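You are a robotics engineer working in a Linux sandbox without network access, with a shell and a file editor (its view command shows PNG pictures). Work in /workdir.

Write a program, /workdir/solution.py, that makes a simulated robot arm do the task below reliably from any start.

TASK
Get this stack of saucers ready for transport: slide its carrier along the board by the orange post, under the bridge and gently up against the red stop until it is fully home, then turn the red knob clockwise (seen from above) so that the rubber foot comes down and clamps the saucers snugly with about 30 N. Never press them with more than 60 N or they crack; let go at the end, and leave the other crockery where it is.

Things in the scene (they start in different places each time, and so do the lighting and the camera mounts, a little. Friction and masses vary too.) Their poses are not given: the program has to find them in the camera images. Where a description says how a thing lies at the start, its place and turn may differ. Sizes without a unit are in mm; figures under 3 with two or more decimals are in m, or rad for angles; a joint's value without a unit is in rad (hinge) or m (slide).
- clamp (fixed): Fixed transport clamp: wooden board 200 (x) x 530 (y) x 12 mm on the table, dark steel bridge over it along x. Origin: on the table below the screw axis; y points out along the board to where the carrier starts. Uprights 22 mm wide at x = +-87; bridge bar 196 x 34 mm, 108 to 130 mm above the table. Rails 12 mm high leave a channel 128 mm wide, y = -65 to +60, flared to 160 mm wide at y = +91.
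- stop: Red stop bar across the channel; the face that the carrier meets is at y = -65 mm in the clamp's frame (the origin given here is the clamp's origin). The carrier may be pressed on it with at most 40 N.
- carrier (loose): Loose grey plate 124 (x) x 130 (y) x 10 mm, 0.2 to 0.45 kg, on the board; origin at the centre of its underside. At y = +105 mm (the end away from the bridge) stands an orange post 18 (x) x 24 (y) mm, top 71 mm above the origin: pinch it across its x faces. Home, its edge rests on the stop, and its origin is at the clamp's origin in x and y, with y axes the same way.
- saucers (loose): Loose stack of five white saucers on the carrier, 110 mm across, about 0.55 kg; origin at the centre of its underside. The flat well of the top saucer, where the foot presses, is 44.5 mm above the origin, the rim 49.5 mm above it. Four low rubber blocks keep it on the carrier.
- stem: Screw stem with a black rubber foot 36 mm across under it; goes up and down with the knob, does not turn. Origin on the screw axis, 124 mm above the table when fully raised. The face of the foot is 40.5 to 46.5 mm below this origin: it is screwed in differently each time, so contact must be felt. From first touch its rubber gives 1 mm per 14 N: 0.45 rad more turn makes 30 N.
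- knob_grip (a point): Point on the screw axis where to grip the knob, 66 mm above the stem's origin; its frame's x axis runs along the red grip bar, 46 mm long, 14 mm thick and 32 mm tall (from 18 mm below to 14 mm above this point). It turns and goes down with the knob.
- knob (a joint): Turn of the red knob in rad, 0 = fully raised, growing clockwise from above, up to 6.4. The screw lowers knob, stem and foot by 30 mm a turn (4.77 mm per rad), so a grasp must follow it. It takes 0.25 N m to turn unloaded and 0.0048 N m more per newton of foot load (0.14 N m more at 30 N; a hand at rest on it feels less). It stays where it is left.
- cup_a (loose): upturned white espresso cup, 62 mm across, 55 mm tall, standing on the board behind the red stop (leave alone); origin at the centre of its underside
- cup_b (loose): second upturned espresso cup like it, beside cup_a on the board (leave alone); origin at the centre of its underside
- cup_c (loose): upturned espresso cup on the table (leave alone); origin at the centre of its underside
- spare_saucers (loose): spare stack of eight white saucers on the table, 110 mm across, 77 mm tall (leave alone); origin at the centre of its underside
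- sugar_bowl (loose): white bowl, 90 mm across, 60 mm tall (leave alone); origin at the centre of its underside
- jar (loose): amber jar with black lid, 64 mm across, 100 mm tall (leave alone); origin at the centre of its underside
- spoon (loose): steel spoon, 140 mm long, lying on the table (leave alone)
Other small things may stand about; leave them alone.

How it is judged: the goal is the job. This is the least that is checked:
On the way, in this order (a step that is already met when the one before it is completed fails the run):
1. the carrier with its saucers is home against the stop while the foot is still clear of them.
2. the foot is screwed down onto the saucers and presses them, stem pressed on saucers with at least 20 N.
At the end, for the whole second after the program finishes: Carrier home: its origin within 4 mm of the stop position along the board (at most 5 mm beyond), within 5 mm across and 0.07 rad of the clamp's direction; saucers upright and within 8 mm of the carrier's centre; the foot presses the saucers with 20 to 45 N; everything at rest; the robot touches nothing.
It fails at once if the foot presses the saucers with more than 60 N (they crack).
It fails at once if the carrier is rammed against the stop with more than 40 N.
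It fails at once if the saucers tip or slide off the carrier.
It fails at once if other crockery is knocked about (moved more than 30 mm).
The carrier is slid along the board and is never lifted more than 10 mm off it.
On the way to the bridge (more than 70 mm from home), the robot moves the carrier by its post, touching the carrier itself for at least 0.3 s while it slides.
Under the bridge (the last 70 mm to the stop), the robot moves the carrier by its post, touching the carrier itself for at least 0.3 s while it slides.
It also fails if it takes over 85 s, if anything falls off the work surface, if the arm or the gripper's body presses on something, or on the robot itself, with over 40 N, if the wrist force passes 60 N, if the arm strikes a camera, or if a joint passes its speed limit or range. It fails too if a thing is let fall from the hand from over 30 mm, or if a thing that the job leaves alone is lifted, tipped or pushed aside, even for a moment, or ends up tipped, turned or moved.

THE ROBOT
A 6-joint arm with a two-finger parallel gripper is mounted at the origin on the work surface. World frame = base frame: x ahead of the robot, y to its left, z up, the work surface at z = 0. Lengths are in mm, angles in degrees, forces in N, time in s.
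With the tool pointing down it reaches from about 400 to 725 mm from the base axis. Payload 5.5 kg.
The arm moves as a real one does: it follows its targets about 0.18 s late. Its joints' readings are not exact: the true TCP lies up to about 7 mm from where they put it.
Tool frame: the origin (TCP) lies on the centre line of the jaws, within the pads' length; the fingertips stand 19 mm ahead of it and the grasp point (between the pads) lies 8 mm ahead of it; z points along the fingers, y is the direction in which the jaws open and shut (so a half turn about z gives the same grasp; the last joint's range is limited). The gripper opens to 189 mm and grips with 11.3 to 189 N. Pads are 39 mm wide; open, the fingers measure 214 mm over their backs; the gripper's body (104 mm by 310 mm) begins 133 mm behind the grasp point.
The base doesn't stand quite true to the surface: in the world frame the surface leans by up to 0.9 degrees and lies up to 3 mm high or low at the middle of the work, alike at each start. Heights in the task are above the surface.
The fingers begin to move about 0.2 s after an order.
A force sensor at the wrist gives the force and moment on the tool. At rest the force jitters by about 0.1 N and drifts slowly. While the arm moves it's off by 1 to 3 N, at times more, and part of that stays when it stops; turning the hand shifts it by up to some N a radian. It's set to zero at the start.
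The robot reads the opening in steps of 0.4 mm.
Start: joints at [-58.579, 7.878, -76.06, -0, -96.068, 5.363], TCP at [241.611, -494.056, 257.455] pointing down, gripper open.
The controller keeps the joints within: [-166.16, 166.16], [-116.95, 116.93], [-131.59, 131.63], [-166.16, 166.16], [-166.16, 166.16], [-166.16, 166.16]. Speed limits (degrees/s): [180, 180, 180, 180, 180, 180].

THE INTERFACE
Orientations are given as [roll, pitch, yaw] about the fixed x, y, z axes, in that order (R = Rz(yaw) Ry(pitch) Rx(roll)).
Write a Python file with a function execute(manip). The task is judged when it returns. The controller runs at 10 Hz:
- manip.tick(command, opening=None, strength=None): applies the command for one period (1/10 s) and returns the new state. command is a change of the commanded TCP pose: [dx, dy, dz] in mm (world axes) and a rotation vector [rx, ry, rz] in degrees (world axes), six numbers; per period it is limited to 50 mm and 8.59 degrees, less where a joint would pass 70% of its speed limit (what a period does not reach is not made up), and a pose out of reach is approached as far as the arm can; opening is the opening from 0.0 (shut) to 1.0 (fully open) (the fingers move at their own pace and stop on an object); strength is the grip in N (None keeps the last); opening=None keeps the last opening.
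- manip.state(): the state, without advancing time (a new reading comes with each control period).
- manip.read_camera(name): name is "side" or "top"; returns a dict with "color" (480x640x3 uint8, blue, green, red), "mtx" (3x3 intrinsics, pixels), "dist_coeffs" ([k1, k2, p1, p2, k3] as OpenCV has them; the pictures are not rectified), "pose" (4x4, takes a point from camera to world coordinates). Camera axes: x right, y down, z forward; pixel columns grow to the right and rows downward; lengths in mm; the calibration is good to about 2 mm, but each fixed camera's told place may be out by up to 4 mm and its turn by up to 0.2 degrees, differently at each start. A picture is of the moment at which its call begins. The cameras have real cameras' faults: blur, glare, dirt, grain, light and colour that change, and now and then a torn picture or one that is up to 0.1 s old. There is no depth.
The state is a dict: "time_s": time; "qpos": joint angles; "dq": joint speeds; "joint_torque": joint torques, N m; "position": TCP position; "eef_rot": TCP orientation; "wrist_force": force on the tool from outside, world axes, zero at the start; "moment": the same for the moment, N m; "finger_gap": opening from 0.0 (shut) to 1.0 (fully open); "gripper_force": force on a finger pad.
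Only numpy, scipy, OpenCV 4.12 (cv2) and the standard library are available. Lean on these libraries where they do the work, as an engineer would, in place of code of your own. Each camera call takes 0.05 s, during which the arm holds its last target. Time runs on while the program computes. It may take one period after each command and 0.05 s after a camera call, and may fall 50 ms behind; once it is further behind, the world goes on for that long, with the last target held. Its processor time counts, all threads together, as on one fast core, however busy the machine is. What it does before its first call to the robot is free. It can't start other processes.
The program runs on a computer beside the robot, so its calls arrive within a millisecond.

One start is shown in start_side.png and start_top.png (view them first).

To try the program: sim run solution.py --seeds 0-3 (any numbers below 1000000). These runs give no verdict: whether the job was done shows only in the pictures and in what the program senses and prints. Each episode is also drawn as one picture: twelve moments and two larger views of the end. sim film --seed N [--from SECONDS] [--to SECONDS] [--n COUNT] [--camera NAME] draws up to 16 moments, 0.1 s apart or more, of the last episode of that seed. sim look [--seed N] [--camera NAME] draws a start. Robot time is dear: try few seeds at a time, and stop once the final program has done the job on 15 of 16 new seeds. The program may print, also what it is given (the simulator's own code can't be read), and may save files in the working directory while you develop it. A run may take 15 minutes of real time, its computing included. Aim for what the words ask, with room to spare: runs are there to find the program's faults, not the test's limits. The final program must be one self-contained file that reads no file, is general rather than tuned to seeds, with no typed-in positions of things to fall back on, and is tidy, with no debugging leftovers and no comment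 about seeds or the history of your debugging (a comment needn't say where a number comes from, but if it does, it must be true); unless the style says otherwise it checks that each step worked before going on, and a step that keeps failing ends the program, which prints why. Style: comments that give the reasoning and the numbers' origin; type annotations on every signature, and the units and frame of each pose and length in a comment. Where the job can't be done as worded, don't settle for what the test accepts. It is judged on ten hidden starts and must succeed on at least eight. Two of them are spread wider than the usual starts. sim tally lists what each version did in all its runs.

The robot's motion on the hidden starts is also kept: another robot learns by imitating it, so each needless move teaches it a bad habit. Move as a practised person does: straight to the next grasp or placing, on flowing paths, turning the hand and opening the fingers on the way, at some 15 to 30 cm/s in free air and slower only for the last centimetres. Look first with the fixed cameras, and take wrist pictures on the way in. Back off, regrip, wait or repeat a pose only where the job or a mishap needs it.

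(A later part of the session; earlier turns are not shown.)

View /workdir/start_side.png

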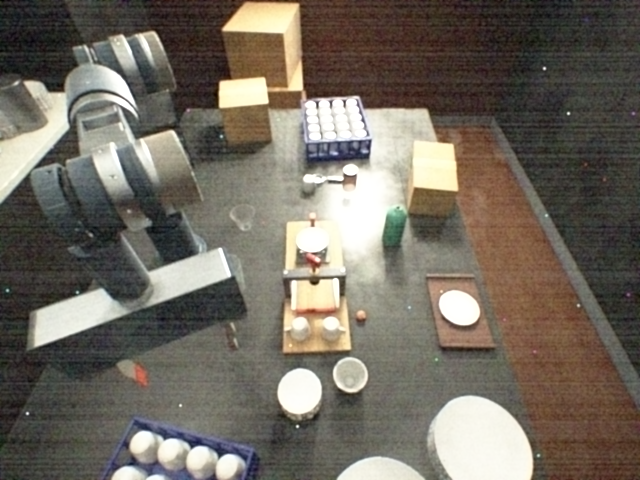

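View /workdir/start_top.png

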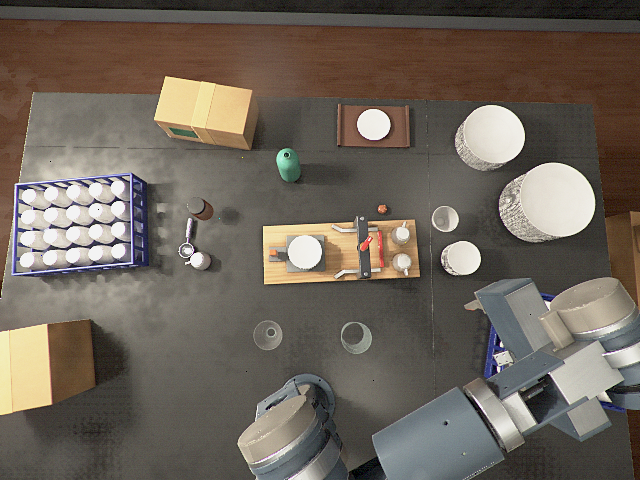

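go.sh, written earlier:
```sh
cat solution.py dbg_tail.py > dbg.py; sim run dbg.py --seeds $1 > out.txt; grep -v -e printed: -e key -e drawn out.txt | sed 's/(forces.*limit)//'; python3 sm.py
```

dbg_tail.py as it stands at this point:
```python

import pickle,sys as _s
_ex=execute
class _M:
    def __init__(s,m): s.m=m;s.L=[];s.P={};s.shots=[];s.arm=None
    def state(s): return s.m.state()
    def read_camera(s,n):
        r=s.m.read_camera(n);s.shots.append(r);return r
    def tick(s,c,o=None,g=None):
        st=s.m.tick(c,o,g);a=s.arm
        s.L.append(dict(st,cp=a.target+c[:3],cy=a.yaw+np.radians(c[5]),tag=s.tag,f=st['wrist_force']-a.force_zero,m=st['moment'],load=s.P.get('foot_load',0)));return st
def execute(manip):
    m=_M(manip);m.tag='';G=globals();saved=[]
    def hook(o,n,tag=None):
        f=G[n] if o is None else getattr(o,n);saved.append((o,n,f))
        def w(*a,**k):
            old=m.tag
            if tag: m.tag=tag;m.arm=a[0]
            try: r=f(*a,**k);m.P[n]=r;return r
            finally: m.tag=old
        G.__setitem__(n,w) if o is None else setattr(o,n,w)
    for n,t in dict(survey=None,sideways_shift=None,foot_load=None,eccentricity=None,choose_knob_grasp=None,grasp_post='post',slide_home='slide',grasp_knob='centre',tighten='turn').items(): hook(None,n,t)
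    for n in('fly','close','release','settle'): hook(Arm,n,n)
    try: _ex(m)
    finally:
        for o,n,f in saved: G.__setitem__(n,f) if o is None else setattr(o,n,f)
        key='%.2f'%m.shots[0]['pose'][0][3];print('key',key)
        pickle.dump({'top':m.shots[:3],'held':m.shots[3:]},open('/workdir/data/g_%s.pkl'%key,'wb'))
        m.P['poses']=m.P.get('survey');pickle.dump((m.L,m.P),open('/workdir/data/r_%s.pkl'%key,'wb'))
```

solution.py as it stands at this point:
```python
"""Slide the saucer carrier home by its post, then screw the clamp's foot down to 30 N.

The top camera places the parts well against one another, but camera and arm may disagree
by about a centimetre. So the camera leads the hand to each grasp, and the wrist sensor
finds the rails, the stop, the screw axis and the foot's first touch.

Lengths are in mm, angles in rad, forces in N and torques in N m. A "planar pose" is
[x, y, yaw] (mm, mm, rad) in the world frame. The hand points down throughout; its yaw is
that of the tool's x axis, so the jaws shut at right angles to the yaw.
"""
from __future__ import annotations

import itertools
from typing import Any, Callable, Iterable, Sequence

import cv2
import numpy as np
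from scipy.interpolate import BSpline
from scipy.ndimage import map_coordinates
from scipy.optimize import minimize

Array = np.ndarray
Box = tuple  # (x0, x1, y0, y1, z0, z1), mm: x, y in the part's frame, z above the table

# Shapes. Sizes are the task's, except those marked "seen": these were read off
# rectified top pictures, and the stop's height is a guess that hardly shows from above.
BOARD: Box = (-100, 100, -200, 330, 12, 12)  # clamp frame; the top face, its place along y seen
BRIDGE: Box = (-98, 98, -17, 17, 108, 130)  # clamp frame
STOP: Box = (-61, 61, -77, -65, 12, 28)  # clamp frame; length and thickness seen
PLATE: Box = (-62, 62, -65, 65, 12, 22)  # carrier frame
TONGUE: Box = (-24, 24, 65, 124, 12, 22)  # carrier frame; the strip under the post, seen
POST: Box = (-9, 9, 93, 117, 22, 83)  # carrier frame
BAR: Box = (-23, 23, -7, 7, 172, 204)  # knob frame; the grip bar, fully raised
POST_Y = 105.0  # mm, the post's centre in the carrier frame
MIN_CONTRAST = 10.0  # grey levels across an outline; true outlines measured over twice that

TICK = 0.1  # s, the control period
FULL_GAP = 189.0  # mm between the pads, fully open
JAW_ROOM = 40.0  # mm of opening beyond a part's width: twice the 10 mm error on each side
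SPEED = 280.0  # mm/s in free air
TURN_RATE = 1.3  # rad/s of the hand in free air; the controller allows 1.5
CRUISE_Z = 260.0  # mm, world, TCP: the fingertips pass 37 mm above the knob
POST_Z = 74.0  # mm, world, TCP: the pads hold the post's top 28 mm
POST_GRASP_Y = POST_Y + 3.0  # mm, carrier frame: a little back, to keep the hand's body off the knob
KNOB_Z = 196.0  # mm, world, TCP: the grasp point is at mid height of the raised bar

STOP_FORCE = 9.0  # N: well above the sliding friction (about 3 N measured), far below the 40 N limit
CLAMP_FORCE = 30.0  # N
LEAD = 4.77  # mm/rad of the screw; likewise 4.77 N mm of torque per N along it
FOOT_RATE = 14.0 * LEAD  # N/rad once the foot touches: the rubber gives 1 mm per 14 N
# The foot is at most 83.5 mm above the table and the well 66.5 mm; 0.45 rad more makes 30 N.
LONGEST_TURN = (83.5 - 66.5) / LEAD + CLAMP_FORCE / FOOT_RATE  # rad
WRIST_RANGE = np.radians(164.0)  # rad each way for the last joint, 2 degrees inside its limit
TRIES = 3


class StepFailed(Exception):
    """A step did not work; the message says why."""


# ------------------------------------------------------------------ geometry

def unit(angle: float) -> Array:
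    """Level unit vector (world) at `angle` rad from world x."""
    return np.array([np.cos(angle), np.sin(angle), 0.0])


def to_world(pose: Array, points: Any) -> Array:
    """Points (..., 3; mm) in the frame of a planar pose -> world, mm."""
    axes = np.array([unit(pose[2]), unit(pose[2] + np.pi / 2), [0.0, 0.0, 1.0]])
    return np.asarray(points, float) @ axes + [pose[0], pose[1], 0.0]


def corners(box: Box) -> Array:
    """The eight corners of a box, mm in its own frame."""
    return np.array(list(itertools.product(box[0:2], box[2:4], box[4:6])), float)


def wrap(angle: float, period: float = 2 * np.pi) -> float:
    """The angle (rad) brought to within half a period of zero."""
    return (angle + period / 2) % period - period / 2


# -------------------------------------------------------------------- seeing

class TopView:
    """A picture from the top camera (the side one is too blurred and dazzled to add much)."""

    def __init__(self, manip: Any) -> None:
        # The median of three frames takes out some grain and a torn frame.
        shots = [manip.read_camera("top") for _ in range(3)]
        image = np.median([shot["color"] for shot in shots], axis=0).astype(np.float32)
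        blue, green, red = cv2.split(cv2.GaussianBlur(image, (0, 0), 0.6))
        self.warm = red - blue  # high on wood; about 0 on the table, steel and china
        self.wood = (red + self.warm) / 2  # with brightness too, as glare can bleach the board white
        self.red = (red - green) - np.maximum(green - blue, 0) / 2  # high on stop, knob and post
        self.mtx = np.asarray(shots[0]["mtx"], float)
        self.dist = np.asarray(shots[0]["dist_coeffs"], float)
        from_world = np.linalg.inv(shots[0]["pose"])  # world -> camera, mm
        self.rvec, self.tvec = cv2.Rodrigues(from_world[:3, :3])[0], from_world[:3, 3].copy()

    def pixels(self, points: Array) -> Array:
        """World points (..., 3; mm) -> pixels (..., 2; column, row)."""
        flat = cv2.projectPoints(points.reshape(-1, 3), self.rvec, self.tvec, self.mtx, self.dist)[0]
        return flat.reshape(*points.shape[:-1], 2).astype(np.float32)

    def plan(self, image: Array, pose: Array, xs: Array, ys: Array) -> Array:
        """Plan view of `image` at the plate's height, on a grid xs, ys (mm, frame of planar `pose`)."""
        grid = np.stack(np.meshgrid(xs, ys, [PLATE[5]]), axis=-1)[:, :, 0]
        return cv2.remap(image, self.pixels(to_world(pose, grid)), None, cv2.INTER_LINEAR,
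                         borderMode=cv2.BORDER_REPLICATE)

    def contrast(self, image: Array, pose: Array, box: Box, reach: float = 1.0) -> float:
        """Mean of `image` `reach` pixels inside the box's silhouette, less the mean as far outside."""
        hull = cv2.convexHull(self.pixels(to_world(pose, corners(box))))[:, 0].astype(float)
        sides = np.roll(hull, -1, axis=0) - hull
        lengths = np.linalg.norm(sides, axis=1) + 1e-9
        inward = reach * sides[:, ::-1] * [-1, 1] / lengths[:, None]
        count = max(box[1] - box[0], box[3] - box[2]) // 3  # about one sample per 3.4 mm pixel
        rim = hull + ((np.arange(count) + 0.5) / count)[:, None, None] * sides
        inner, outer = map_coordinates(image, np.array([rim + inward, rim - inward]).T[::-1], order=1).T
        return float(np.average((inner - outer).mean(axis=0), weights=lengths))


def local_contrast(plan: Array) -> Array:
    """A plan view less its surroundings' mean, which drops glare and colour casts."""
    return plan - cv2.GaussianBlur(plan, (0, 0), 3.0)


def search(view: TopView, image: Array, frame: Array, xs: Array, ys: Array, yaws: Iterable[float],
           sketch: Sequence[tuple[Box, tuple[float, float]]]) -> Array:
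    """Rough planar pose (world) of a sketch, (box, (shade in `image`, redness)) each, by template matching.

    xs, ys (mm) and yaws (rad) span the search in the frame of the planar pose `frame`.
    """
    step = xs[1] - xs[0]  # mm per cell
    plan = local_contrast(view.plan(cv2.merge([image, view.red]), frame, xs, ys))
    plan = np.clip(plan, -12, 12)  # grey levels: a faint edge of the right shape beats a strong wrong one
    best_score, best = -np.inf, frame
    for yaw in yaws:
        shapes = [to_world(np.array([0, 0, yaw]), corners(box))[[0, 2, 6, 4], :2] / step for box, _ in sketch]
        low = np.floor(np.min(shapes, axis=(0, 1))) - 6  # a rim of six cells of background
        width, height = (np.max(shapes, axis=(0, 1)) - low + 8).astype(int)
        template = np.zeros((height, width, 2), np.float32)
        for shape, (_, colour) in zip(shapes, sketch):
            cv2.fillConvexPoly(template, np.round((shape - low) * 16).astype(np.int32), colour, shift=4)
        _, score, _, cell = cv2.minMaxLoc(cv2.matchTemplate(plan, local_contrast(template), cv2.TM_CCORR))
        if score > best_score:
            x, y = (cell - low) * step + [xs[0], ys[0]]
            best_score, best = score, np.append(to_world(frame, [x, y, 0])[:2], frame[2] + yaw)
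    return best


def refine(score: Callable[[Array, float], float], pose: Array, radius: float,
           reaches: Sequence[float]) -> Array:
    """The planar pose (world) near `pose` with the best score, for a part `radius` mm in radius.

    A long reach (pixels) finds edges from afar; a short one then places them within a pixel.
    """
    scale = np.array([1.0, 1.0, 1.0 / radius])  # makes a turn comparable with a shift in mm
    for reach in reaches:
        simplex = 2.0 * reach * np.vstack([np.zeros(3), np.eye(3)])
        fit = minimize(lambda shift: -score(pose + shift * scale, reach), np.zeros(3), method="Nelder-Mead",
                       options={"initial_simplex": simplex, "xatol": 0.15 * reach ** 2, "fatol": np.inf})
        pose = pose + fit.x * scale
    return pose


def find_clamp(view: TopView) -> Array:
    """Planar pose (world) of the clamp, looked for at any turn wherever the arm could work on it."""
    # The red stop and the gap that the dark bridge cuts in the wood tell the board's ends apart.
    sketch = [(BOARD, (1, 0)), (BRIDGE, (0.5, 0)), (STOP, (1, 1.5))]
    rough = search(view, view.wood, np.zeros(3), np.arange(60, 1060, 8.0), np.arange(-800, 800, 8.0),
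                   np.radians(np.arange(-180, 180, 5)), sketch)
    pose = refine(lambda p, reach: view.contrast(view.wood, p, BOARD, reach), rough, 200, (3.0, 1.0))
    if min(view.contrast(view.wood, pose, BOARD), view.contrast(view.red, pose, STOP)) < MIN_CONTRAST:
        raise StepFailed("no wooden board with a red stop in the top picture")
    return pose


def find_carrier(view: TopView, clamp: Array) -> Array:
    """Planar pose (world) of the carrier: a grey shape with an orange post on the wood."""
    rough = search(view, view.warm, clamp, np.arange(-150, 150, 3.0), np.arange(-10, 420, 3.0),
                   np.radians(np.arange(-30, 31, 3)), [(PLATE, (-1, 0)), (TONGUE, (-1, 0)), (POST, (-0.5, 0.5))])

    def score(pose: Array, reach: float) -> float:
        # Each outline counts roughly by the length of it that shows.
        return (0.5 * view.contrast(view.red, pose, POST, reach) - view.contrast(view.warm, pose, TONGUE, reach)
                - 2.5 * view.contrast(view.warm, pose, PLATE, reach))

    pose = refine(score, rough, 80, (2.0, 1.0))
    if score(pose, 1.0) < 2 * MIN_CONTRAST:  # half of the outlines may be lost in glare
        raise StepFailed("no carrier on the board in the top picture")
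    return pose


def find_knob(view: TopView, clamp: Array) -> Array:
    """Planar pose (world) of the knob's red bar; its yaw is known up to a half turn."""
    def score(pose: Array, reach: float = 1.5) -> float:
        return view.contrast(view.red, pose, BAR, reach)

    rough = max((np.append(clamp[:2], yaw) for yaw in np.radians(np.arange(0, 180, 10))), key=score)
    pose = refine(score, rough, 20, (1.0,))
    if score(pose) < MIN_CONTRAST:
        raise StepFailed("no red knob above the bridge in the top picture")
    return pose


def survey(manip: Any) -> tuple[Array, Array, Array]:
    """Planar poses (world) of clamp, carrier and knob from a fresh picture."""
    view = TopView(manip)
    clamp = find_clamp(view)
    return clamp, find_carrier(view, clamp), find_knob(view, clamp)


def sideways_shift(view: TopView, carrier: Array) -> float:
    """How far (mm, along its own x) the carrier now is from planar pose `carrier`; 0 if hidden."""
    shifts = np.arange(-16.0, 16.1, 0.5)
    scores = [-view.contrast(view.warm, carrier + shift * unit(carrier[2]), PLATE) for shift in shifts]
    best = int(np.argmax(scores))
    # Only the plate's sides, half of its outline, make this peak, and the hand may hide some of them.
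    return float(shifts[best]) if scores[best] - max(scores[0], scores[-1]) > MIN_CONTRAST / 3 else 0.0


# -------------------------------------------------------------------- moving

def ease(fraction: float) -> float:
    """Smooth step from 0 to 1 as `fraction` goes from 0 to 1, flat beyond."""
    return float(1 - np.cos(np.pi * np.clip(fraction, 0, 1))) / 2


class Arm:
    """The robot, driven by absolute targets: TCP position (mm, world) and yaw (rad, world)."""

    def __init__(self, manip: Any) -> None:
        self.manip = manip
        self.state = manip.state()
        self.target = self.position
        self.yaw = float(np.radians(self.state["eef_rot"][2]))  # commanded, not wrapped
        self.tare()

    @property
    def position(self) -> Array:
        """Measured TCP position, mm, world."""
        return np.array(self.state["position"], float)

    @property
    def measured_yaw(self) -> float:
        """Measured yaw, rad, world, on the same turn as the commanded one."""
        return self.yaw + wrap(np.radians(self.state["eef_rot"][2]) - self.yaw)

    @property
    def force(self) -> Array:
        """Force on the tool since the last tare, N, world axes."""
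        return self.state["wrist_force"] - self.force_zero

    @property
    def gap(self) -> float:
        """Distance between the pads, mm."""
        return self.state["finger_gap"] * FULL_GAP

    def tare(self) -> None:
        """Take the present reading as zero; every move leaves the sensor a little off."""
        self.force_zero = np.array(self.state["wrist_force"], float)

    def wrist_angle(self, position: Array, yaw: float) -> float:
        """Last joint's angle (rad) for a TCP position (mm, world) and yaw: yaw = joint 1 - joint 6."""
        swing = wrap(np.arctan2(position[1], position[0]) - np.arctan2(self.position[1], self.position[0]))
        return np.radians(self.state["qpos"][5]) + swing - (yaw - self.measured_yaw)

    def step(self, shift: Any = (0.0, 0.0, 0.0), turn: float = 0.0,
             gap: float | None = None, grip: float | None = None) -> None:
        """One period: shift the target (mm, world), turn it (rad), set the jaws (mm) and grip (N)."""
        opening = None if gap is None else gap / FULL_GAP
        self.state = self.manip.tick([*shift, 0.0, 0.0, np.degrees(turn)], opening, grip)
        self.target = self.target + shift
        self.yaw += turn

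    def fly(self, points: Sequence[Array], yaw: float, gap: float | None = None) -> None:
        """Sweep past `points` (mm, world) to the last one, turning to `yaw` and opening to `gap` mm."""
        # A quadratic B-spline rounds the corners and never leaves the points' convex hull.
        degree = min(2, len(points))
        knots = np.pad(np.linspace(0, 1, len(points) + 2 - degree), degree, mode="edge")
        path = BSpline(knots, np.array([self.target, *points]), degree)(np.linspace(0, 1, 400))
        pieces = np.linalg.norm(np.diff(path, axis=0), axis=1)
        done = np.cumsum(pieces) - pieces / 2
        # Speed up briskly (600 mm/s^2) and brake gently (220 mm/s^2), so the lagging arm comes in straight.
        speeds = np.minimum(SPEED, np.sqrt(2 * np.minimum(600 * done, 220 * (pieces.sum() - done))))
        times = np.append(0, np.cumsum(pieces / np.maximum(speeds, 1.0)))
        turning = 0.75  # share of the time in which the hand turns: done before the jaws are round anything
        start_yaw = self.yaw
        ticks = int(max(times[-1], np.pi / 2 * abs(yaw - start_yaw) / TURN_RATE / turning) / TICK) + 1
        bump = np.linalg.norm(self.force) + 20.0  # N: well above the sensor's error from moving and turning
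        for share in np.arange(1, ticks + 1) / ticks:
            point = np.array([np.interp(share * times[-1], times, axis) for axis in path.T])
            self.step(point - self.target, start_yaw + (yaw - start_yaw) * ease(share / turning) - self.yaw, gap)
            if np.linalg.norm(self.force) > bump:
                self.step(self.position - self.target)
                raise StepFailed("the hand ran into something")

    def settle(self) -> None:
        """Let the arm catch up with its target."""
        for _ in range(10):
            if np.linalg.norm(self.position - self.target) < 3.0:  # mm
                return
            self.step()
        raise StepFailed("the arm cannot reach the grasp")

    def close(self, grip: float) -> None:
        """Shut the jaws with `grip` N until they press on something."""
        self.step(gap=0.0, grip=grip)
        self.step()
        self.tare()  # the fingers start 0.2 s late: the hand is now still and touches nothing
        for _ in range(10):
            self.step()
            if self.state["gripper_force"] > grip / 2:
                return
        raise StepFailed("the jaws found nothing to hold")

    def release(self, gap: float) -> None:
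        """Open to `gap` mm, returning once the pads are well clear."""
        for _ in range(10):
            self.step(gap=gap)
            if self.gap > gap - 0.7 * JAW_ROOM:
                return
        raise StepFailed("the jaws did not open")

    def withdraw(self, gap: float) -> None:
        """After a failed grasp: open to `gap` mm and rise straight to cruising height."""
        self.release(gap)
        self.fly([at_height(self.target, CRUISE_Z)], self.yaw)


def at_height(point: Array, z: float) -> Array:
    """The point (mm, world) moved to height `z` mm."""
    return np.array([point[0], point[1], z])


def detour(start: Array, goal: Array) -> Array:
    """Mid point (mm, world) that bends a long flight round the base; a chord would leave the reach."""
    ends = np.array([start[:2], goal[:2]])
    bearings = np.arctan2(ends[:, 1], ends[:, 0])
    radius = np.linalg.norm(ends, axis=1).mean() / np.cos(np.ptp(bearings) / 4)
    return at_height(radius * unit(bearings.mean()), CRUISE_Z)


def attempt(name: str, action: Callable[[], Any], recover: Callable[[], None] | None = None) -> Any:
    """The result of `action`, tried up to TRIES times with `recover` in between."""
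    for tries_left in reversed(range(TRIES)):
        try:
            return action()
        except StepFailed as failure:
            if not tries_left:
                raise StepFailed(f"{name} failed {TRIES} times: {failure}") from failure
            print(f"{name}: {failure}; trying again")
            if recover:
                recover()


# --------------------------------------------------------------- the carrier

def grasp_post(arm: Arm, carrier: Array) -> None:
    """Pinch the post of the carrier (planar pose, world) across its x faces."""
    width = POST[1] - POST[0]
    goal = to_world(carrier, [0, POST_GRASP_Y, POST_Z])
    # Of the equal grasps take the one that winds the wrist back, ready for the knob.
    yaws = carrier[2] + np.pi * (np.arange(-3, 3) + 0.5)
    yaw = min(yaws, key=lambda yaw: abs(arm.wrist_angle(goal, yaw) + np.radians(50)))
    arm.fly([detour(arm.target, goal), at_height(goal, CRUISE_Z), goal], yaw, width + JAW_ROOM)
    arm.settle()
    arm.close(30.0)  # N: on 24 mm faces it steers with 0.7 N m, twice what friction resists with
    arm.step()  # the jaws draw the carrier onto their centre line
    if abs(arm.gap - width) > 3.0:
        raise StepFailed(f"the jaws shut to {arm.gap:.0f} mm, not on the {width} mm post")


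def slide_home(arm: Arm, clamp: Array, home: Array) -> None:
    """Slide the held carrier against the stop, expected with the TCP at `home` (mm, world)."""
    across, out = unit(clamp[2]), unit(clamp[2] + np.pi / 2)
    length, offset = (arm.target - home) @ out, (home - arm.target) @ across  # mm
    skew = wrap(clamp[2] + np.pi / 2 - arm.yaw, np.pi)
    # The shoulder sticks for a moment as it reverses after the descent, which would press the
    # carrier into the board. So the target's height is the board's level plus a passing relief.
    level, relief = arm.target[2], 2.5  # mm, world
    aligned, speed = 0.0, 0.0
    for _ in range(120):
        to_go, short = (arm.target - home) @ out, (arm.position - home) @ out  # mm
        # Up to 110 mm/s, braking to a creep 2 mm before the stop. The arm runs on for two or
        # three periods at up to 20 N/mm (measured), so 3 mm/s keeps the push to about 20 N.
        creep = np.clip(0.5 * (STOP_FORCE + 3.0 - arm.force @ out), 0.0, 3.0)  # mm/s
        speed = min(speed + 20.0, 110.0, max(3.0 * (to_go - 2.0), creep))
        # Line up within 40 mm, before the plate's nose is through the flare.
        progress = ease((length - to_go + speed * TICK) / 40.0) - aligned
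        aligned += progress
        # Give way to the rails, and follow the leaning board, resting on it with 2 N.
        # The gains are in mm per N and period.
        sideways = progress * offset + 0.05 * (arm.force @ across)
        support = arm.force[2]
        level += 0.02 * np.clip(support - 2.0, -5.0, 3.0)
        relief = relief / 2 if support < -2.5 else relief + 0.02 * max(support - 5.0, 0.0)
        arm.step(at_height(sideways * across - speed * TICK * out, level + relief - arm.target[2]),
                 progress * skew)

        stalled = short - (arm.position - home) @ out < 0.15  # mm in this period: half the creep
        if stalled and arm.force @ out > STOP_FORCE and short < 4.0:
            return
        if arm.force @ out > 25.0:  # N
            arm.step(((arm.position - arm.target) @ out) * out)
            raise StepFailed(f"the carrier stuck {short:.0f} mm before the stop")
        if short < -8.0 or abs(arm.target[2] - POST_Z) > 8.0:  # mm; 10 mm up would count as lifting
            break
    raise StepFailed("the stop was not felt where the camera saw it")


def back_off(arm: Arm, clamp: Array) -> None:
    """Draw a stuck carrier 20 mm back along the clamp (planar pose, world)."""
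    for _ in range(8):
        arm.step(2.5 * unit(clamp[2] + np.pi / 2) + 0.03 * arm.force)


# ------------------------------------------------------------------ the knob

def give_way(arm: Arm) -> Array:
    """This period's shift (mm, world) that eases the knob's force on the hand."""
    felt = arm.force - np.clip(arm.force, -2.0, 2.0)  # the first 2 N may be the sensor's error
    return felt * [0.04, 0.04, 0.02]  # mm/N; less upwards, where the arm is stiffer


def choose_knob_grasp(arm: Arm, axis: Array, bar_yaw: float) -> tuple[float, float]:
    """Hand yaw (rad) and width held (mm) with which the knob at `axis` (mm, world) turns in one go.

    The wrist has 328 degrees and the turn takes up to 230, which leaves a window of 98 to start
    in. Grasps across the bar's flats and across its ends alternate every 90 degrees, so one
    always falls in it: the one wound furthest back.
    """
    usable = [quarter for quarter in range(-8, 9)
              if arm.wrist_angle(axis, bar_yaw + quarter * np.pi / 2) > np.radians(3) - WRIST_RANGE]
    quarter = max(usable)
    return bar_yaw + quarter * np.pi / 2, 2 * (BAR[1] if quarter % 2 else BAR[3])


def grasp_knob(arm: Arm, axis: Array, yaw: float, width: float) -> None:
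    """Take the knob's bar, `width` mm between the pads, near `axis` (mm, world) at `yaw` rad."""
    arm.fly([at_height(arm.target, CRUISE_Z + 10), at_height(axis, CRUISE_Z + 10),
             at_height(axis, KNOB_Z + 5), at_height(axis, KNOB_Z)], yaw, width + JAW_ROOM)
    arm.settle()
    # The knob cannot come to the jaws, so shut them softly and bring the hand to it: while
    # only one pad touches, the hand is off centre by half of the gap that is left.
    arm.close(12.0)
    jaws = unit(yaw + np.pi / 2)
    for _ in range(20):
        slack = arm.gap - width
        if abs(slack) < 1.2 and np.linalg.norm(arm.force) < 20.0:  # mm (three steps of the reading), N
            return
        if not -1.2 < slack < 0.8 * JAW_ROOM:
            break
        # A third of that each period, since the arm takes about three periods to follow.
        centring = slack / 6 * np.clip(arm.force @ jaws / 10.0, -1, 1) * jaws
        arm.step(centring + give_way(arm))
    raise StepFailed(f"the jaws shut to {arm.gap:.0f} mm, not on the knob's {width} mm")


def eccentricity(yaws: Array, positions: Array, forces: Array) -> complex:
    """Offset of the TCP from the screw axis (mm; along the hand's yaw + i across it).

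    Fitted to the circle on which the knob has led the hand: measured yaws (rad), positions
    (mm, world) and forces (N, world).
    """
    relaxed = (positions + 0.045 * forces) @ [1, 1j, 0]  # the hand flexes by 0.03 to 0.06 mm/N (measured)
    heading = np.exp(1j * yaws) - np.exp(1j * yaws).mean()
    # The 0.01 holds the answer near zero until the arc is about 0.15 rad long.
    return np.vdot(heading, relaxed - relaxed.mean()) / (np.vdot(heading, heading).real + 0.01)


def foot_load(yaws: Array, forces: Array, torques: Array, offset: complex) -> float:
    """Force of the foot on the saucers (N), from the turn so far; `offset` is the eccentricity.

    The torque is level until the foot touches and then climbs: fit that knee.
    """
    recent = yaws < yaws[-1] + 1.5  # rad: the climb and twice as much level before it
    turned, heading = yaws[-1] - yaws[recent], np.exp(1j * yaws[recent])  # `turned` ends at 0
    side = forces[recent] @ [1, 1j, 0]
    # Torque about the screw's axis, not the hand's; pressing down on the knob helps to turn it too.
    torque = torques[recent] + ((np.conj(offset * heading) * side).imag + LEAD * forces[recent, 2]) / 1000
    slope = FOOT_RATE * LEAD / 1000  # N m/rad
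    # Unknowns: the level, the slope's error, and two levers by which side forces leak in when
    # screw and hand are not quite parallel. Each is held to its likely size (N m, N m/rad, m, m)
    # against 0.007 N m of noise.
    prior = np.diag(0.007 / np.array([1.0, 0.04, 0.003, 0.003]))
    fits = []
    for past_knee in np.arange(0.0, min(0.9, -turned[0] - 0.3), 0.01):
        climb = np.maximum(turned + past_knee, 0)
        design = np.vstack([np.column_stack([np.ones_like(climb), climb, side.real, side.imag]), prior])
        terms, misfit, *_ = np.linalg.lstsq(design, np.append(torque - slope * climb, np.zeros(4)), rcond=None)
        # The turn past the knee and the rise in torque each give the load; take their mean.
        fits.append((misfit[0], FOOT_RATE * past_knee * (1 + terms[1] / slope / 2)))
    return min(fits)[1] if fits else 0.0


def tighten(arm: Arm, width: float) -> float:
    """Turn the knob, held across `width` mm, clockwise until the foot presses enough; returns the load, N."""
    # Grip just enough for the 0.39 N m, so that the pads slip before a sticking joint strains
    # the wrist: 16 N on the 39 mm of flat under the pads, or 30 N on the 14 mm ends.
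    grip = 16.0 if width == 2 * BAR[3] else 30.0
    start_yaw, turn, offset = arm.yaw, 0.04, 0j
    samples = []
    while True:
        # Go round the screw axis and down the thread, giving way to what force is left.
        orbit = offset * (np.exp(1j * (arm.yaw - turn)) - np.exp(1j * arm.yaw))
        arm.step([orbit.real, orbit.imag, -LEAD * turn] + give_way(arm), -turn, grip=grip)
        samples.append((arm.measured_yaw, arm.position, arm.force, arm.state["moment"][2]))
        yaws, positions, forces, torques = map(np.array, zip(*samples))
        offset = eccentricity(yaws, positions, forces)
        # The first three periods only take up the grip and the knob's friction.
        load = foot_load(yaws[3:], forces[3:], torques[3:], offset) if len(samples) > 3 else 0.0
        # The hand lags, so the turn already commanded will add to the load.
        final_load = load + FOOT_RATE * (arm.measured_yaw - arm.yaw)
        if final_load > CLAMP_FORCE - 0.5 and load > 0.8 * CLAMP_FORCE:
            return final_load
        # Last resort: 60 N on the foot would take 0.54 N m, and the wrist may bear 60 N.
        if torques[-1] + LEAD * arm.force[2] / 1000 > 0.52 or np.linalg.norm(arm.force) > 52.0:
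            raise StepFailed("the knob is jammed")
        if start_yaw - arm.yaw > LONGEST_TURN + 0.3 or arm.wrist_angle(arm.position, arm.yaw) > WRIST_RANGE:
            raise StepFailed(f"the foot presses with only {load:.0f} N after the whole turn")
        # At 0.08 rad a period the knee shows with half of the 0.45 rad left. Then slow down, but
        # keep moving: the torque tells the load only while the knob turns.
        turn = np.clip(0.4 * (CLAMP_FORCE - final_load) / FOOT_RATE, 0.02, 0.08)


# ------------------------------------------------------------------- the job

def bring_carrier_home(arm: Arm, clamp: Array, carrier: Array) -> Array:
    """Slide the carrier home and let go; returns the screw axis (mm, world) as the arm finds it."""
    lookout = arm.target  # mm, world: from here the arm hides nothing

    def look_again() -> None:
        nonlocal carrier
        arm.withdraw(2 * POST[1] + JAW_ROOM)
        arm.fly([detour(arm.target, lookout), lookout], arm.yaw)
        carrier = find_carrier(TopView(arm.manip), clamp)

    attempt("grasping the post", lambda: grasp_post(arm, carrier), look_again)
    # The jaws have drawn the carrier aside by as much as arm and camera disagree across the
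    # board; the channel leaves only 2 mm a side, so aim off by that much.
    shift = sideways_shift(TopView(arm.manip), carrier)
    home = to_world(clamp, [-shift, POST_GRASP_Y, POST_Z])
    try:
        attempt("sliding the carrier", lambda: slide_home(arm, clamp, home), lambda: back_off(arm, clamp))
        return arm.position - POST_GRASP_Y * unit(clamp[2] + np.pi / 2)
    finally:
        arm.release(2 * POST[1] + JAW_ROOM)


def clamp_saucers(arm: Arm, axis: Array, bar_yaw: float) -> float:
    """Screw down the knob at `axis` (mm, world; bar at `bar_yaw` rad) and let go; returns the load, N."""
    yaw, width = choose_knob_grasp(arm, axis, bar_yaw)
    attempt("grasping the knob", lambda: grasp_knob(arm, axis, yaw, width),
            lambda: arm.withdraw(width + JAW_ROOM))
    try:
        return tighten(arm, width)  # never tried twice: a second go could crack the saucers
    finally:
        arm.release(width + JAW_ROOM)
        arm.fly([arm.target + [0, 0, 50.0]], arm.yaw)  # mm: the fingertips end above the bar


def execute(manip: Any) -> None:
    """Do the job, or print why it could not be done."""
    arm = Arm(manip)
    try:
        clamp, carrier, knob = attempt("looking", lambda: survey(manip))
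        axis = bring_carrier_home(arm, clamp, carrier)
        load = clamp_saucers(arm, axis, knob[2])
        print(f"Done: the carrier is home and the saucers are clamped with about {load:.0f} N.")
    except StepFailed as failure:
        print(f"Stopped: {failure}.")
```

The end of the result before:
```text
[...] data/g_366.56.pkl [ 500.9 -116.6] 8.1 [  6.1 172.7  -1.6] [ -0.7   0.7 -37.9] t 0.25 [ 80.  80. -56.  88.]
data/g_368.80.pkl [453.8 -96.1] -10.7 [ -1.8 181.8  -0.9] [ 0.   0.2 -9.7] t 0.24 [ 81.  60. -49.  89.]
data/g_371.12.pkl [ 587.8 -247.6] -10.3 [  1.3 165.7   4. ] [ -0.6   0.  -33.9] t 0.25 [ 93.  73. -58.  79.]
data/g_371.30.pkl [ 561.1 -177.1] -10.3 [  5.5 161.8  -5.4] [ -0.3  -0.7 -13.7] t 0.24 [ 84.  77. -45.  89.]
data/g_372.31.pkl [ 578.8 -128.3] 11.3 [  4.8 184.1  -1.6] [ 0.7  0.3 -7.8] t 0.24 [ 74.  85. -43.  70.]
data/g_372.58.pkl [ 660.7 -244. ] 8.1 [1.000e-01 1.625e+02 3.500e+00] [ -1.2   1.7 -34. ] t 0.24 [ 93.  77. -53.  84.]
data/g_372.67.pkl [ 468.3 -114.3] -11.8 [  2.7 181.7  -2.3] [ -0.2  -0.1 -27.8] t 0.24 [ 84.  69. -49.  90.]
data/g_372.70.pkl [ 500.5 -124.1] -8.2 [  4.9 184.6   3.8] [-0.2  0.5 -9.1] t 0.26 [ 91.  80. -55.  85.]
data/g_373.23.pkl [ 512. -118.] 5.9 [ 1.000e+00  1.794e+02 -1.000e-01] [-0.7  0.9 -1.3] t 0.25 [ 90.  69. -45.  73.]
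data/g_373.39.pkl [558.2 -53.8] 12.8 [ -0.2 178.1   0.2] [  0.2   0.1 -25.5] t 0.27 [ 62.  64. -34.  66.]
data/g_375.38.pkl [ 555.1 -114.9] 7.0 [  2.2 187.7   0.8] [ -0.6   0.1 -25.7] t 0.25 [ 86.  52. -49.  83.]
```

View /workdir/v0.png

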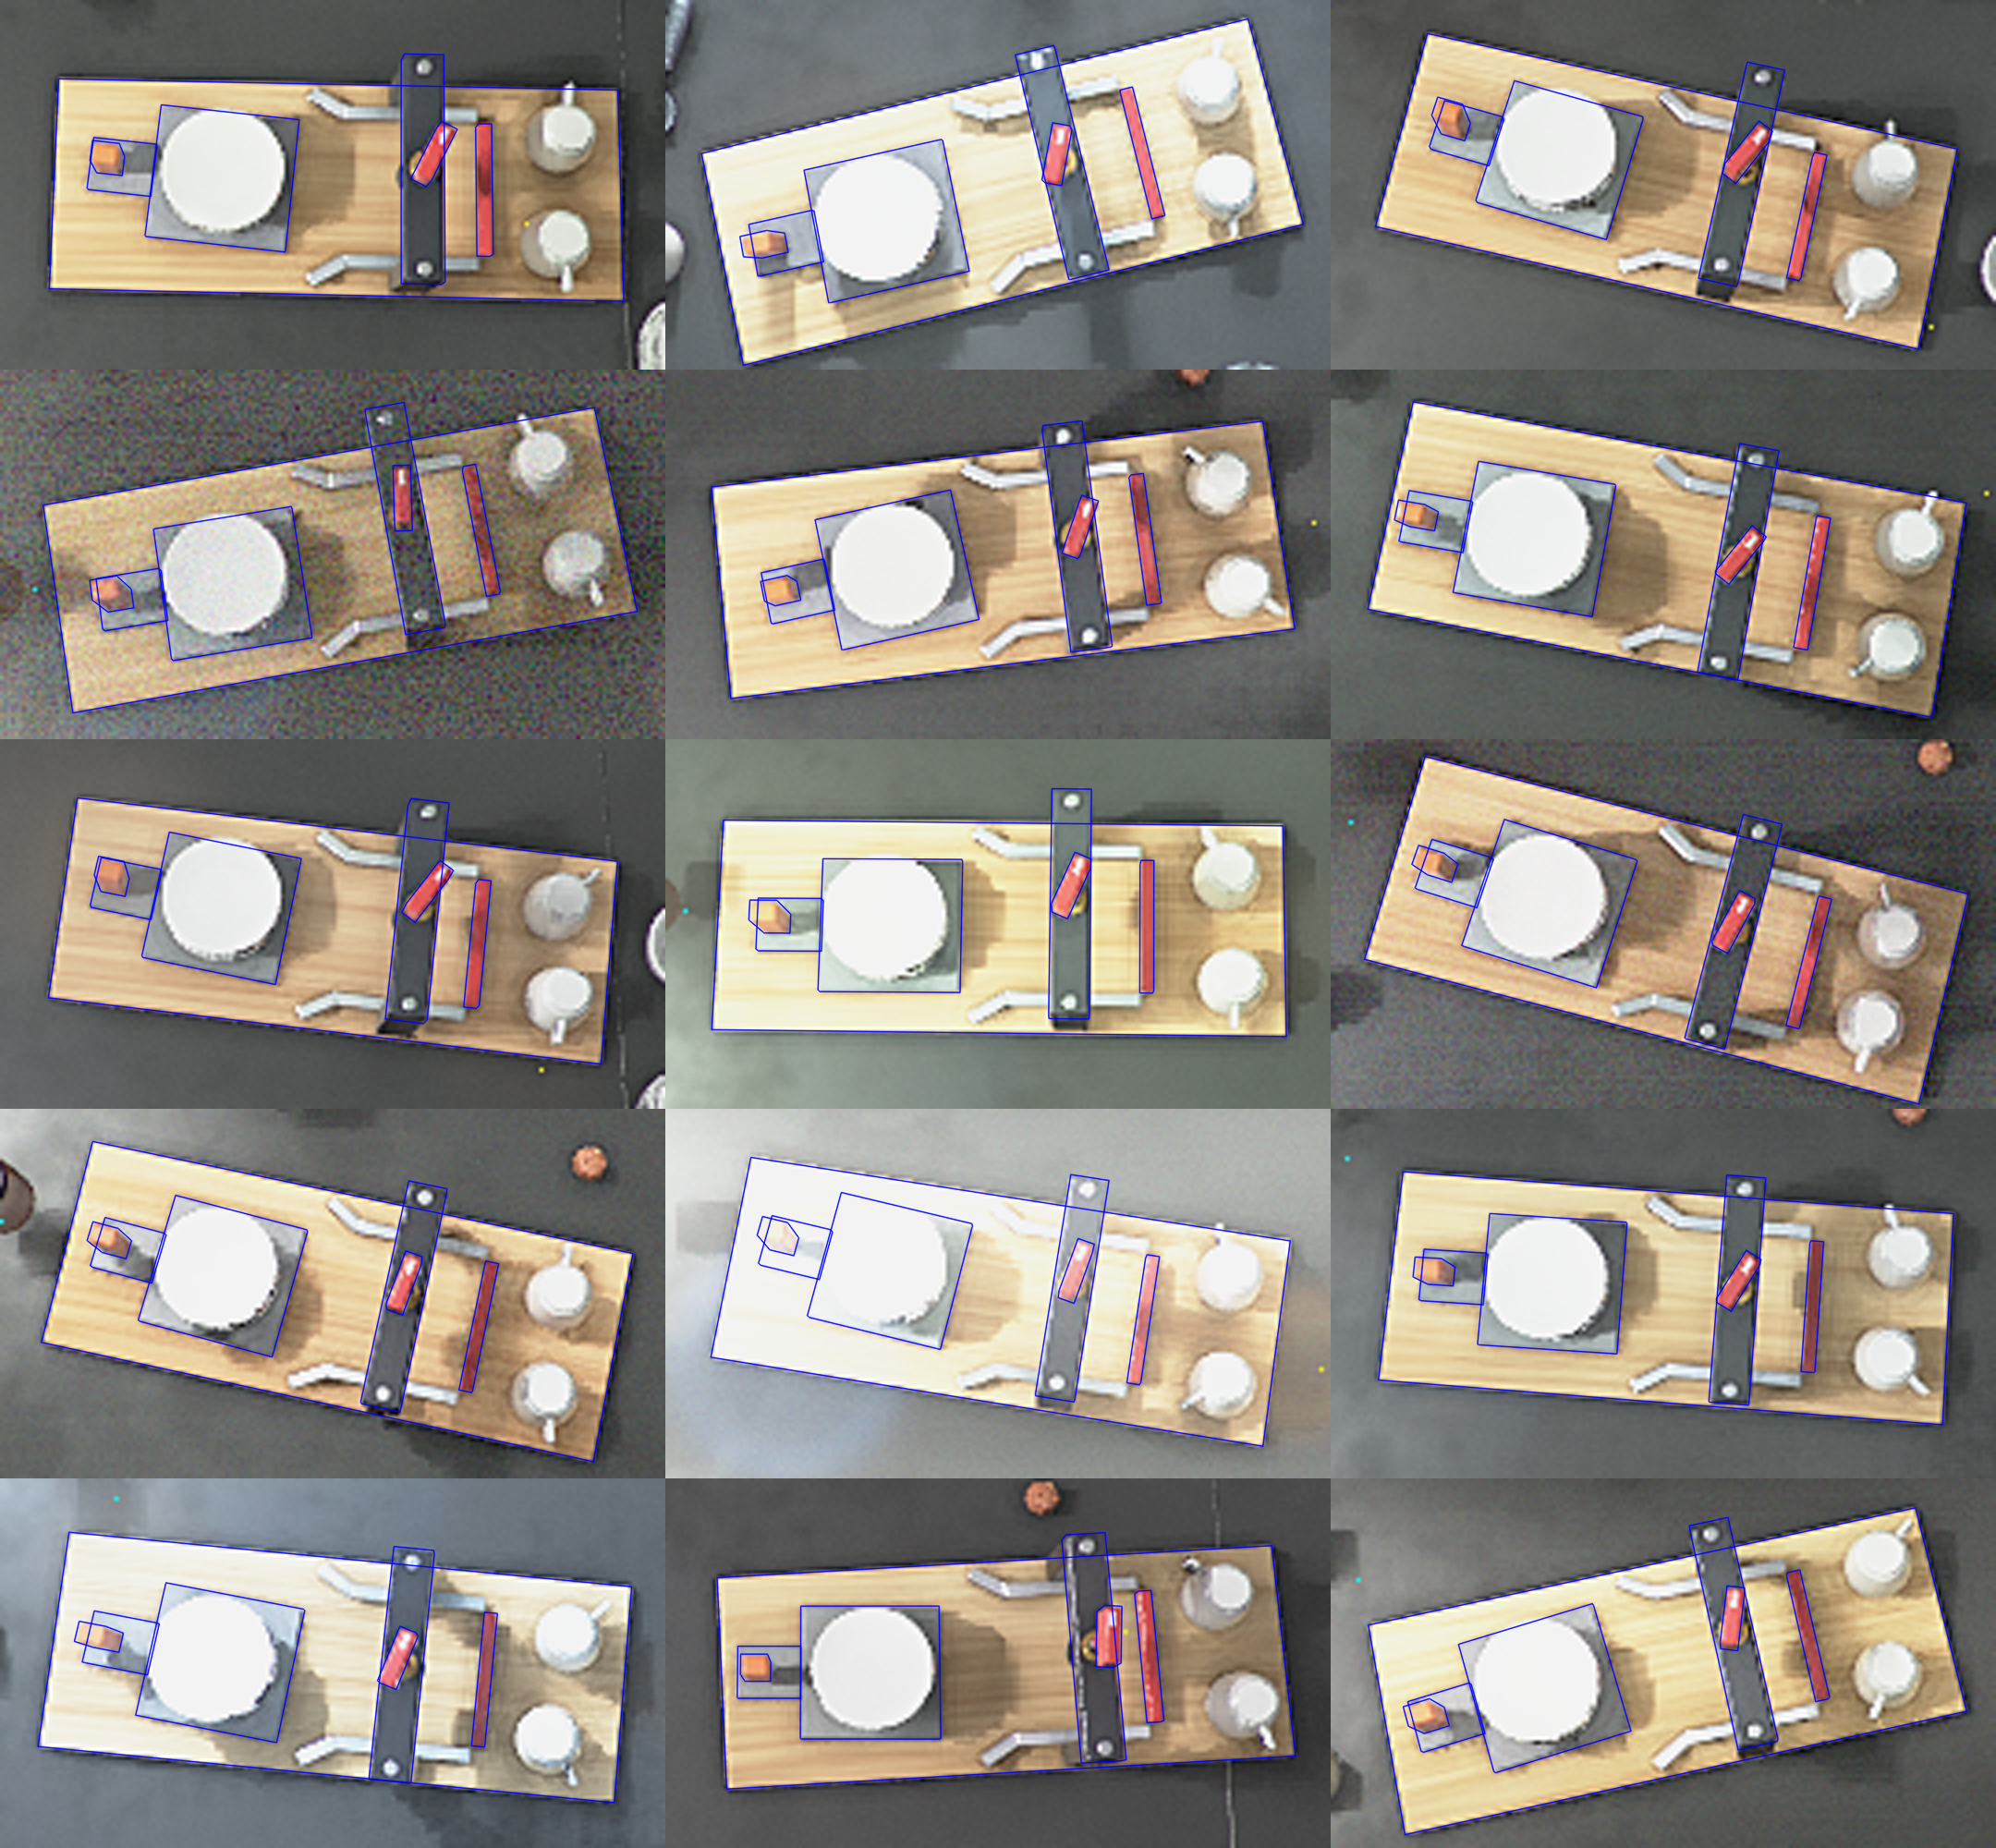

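```bash
cd /workdir; sed -i 's/true outlines measured over twice that/true ones mostly measured 30 to 90/' solution.py
bash go.sh 4,8,11
cat > stress.sh <<'E'
cat solution.py dbg_tail.py | sed "s/r=s.m.read_camera(n);/r=s.m.read_camera(n);r['pose']=np.array(r['pose']);r['pose'][:2,3]+=[$2];/" > dbg.py; sim run dbg.py --seeds $1 > out.txt; grep -v -e printed: -e key -e drawn out.txt | sed 's/(forces.*limit)//'; python3 sm.py
E
bash stress.sh 2-3 6,-6; bash stress.sh 5-6 -10,10
python3 - <<'E'
import pickle,glob,numpy as np
L=[l for f in glob.glob('data/r_*.pkl') for l in pickle.load(open(f,'rb'))[0]]
q=np.radians([l['qpos'] for l in L]);p=np.array([l['position'] for l in L])
u=(p[:,0]*np.cos(q[:,0])+p[:,1]*np.sin(q[:,0]))*1j+p[:,2]
A=np.c_[u*0+1,np.exp(1j*q[:,1]),np.exp(1j*(q[:,1]-q[:,2]))];k=np.linalg.lstsq(A,u,rcond=None)[0];print(k,abs(A@k-u).mean(),np.degrees(q).min(0),np.degrees(q).max(0))
a,b=np.meshgrid(np.radians(np.arange(-60,116,.1)),np.radians(np.arange(-131.5,0,.1)));w=k[0]+k[1]*np.exp(1j*a)+k[2]*np.exp(1j*(a-b))
for z in(74,180,220,260,270):
    m=(abs(w.real-z)<1)&(w.imag>0);print(z,np.hypot(w.imag[m].min(),51),np.hypot(w.imag[m].max(),51))
E
```

```text
seed 4: ran (18.71 s, 0.21 s of it while the program computed)
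  peaks : {'wrist_N': 26.86, 'joint_speed': 0.41}
    Done: the carrier is home and the saucers are clamped with about 30 N.
seed 8: ran (18.43 s, 0.23 s of it while the program computed)
  peaks : {'wrist_N': 29.06, 'joint_speed': 0.37}
    Done: the carrier is home and the saucers are clamped with about 30 N.
seed 11: ran (18.4 s, 0.2 s of it while the program computed)
  peaks : {'wrist_N': 22.13, 'joint_speed': 0.26}
    Done: the carrier is home and the saucers are clamped with about 30 N.
3 run
4 336.19 c [ 643. -148.] -12 sh 0.5 home [ -0.3 107.6  74.6] dz 0.8 Fx 2 Fy 6 Fz -6..14 stop 12 | w 14 n 5 Fc 21 e 0.6+0.0j F 10/5 turn 2.61 q6 -151 base 0.26 slope 0.33 res 0.005 Nang 29 Ntq 31
8 366.56 c [ 501. -117.] 8 sh 2.0 home [ -1.9 108.7  74.8] dz 0.7 Fx 7 Fy 9 Fz -5..32 stop 15 | w 14 n 5 Fc 21 e -1.7+0.1j F 11/11 turn 2.46 q6 -157 base 0.27 slope 0.33 res 0.005 Nang 29 Ntq 30
11 342.52 c [572. -93.] -10 sh -0.5 home [  0.8 108.2  74.9] dz 0.7 Fx 3 Fy 4 Fz -6..15 stop 12 | w 46 n 0 Fc 4 e -3.0+0.1j F 13/6 turn 2.84 q6 -74 base 0.26 slope 0.30 res 0.006 Nang 31 Ntq 29
seed 2: ran (17.52 s, 0.22 s of it while the program computed)
  peaks : {'wrist_N': 21.71, 'joint_speed': 0.38}
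    Done: the carrier is home and the saucers are clamped with about 31 N.
seed 3: ran (18.13 s, 0.23 s of it while the program computed)
  peaks : {'wrist_N': 29.05, 'joint_speed': 0.27}
    Done: the carrier is home and the saucers are clamped with about 30 N.
2 run
2 351.22 c [615. -69.] -12 sh 7.0 home [-12.2 111.6  74.8] dz 1.0 Fx 17 Fy 11 Fz -5..18 stop 14 | w 14 n 0 Fc 9 e -3.0-0.1j F 13/9 turn 2.69 q6 -138 base 0.26 slope 0.37 res 0.005 Nang 28 Ntq 33
3 364.48 c [ 586. -185.] 2 sh 4.0 home [ -5.9 109.3  74.7] dz 0.7 Fx 7 Fy 5 Fz -4..19 stop 14 | w 46 n 4 Fc 30 e -6.5-0.7j F 9/3 turn 2.59 q6 -71 base 0.27 slope 0.28 res 0.007 Nang 31 Ntq 27
seed 5: ran (18.41 s, 0.21 s of it while the program computed)
  peaks : {'wrist_N': 33.21, 'joint_speed': 0.48}
    Done: the carrier is home and the saucers are clamped with about 30 N.
seed 6: ran (17.24 s, 0.24 s of it while the program computed)
  peaks : {'wrist_N': 35.36, 'joint_speed': 0.29}
    Done: the carrier is home and the saucers are clamped with about 30 N.
2 run
5 334.54 c [419.  32.] -6 sh -3.0 home [  4.3 109.4  75.1] dz 0.6 Fx 6 Fy 4 Fz -4..9 stop 13 | w 14 n 4 Fc 30 e 6.7+0.3j F 17/6 turn 2.72 q6 -146 base 0.27 slope 0.44 res 0.009 Nang 26 Ntq 36
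6 362.58 c [ 651. -234.] 8 sh -2.0 home [  5.  111.4  74.7] dz 1.9 Fx 7 Fy 8 Fz -5..23 stop 13 | w 46 n 4 Fc 26 e 7.1+0.7j F 14/12 turn 2.24 q6 -79 base 0.23 slope 0.40 res 0.009 Nang 28 Ntq 35
[-162.73208068-0.17973417j  372.77778241+0.03326658j
  499.51388619+1.78034577j] 0.7248434144171703 [ -58.57989321  -12.64327842 -113.41020468   -0.350923   -103.58273472
 -159.75928501] [ 4.41226207e+01  3.71304948e+01 -4.25332680e+01  5.26890227e-02
 -7.44721481e+01  8.99137953e+01]
74 294.6164330075054 841.1757404665352
180 159.63361687736955 803.9911216711637
220 145.37926087640253 785.7104347198124
260 127.47896459530025 765.0090068017153
270 122.47153409522272 759.4865633591847
```

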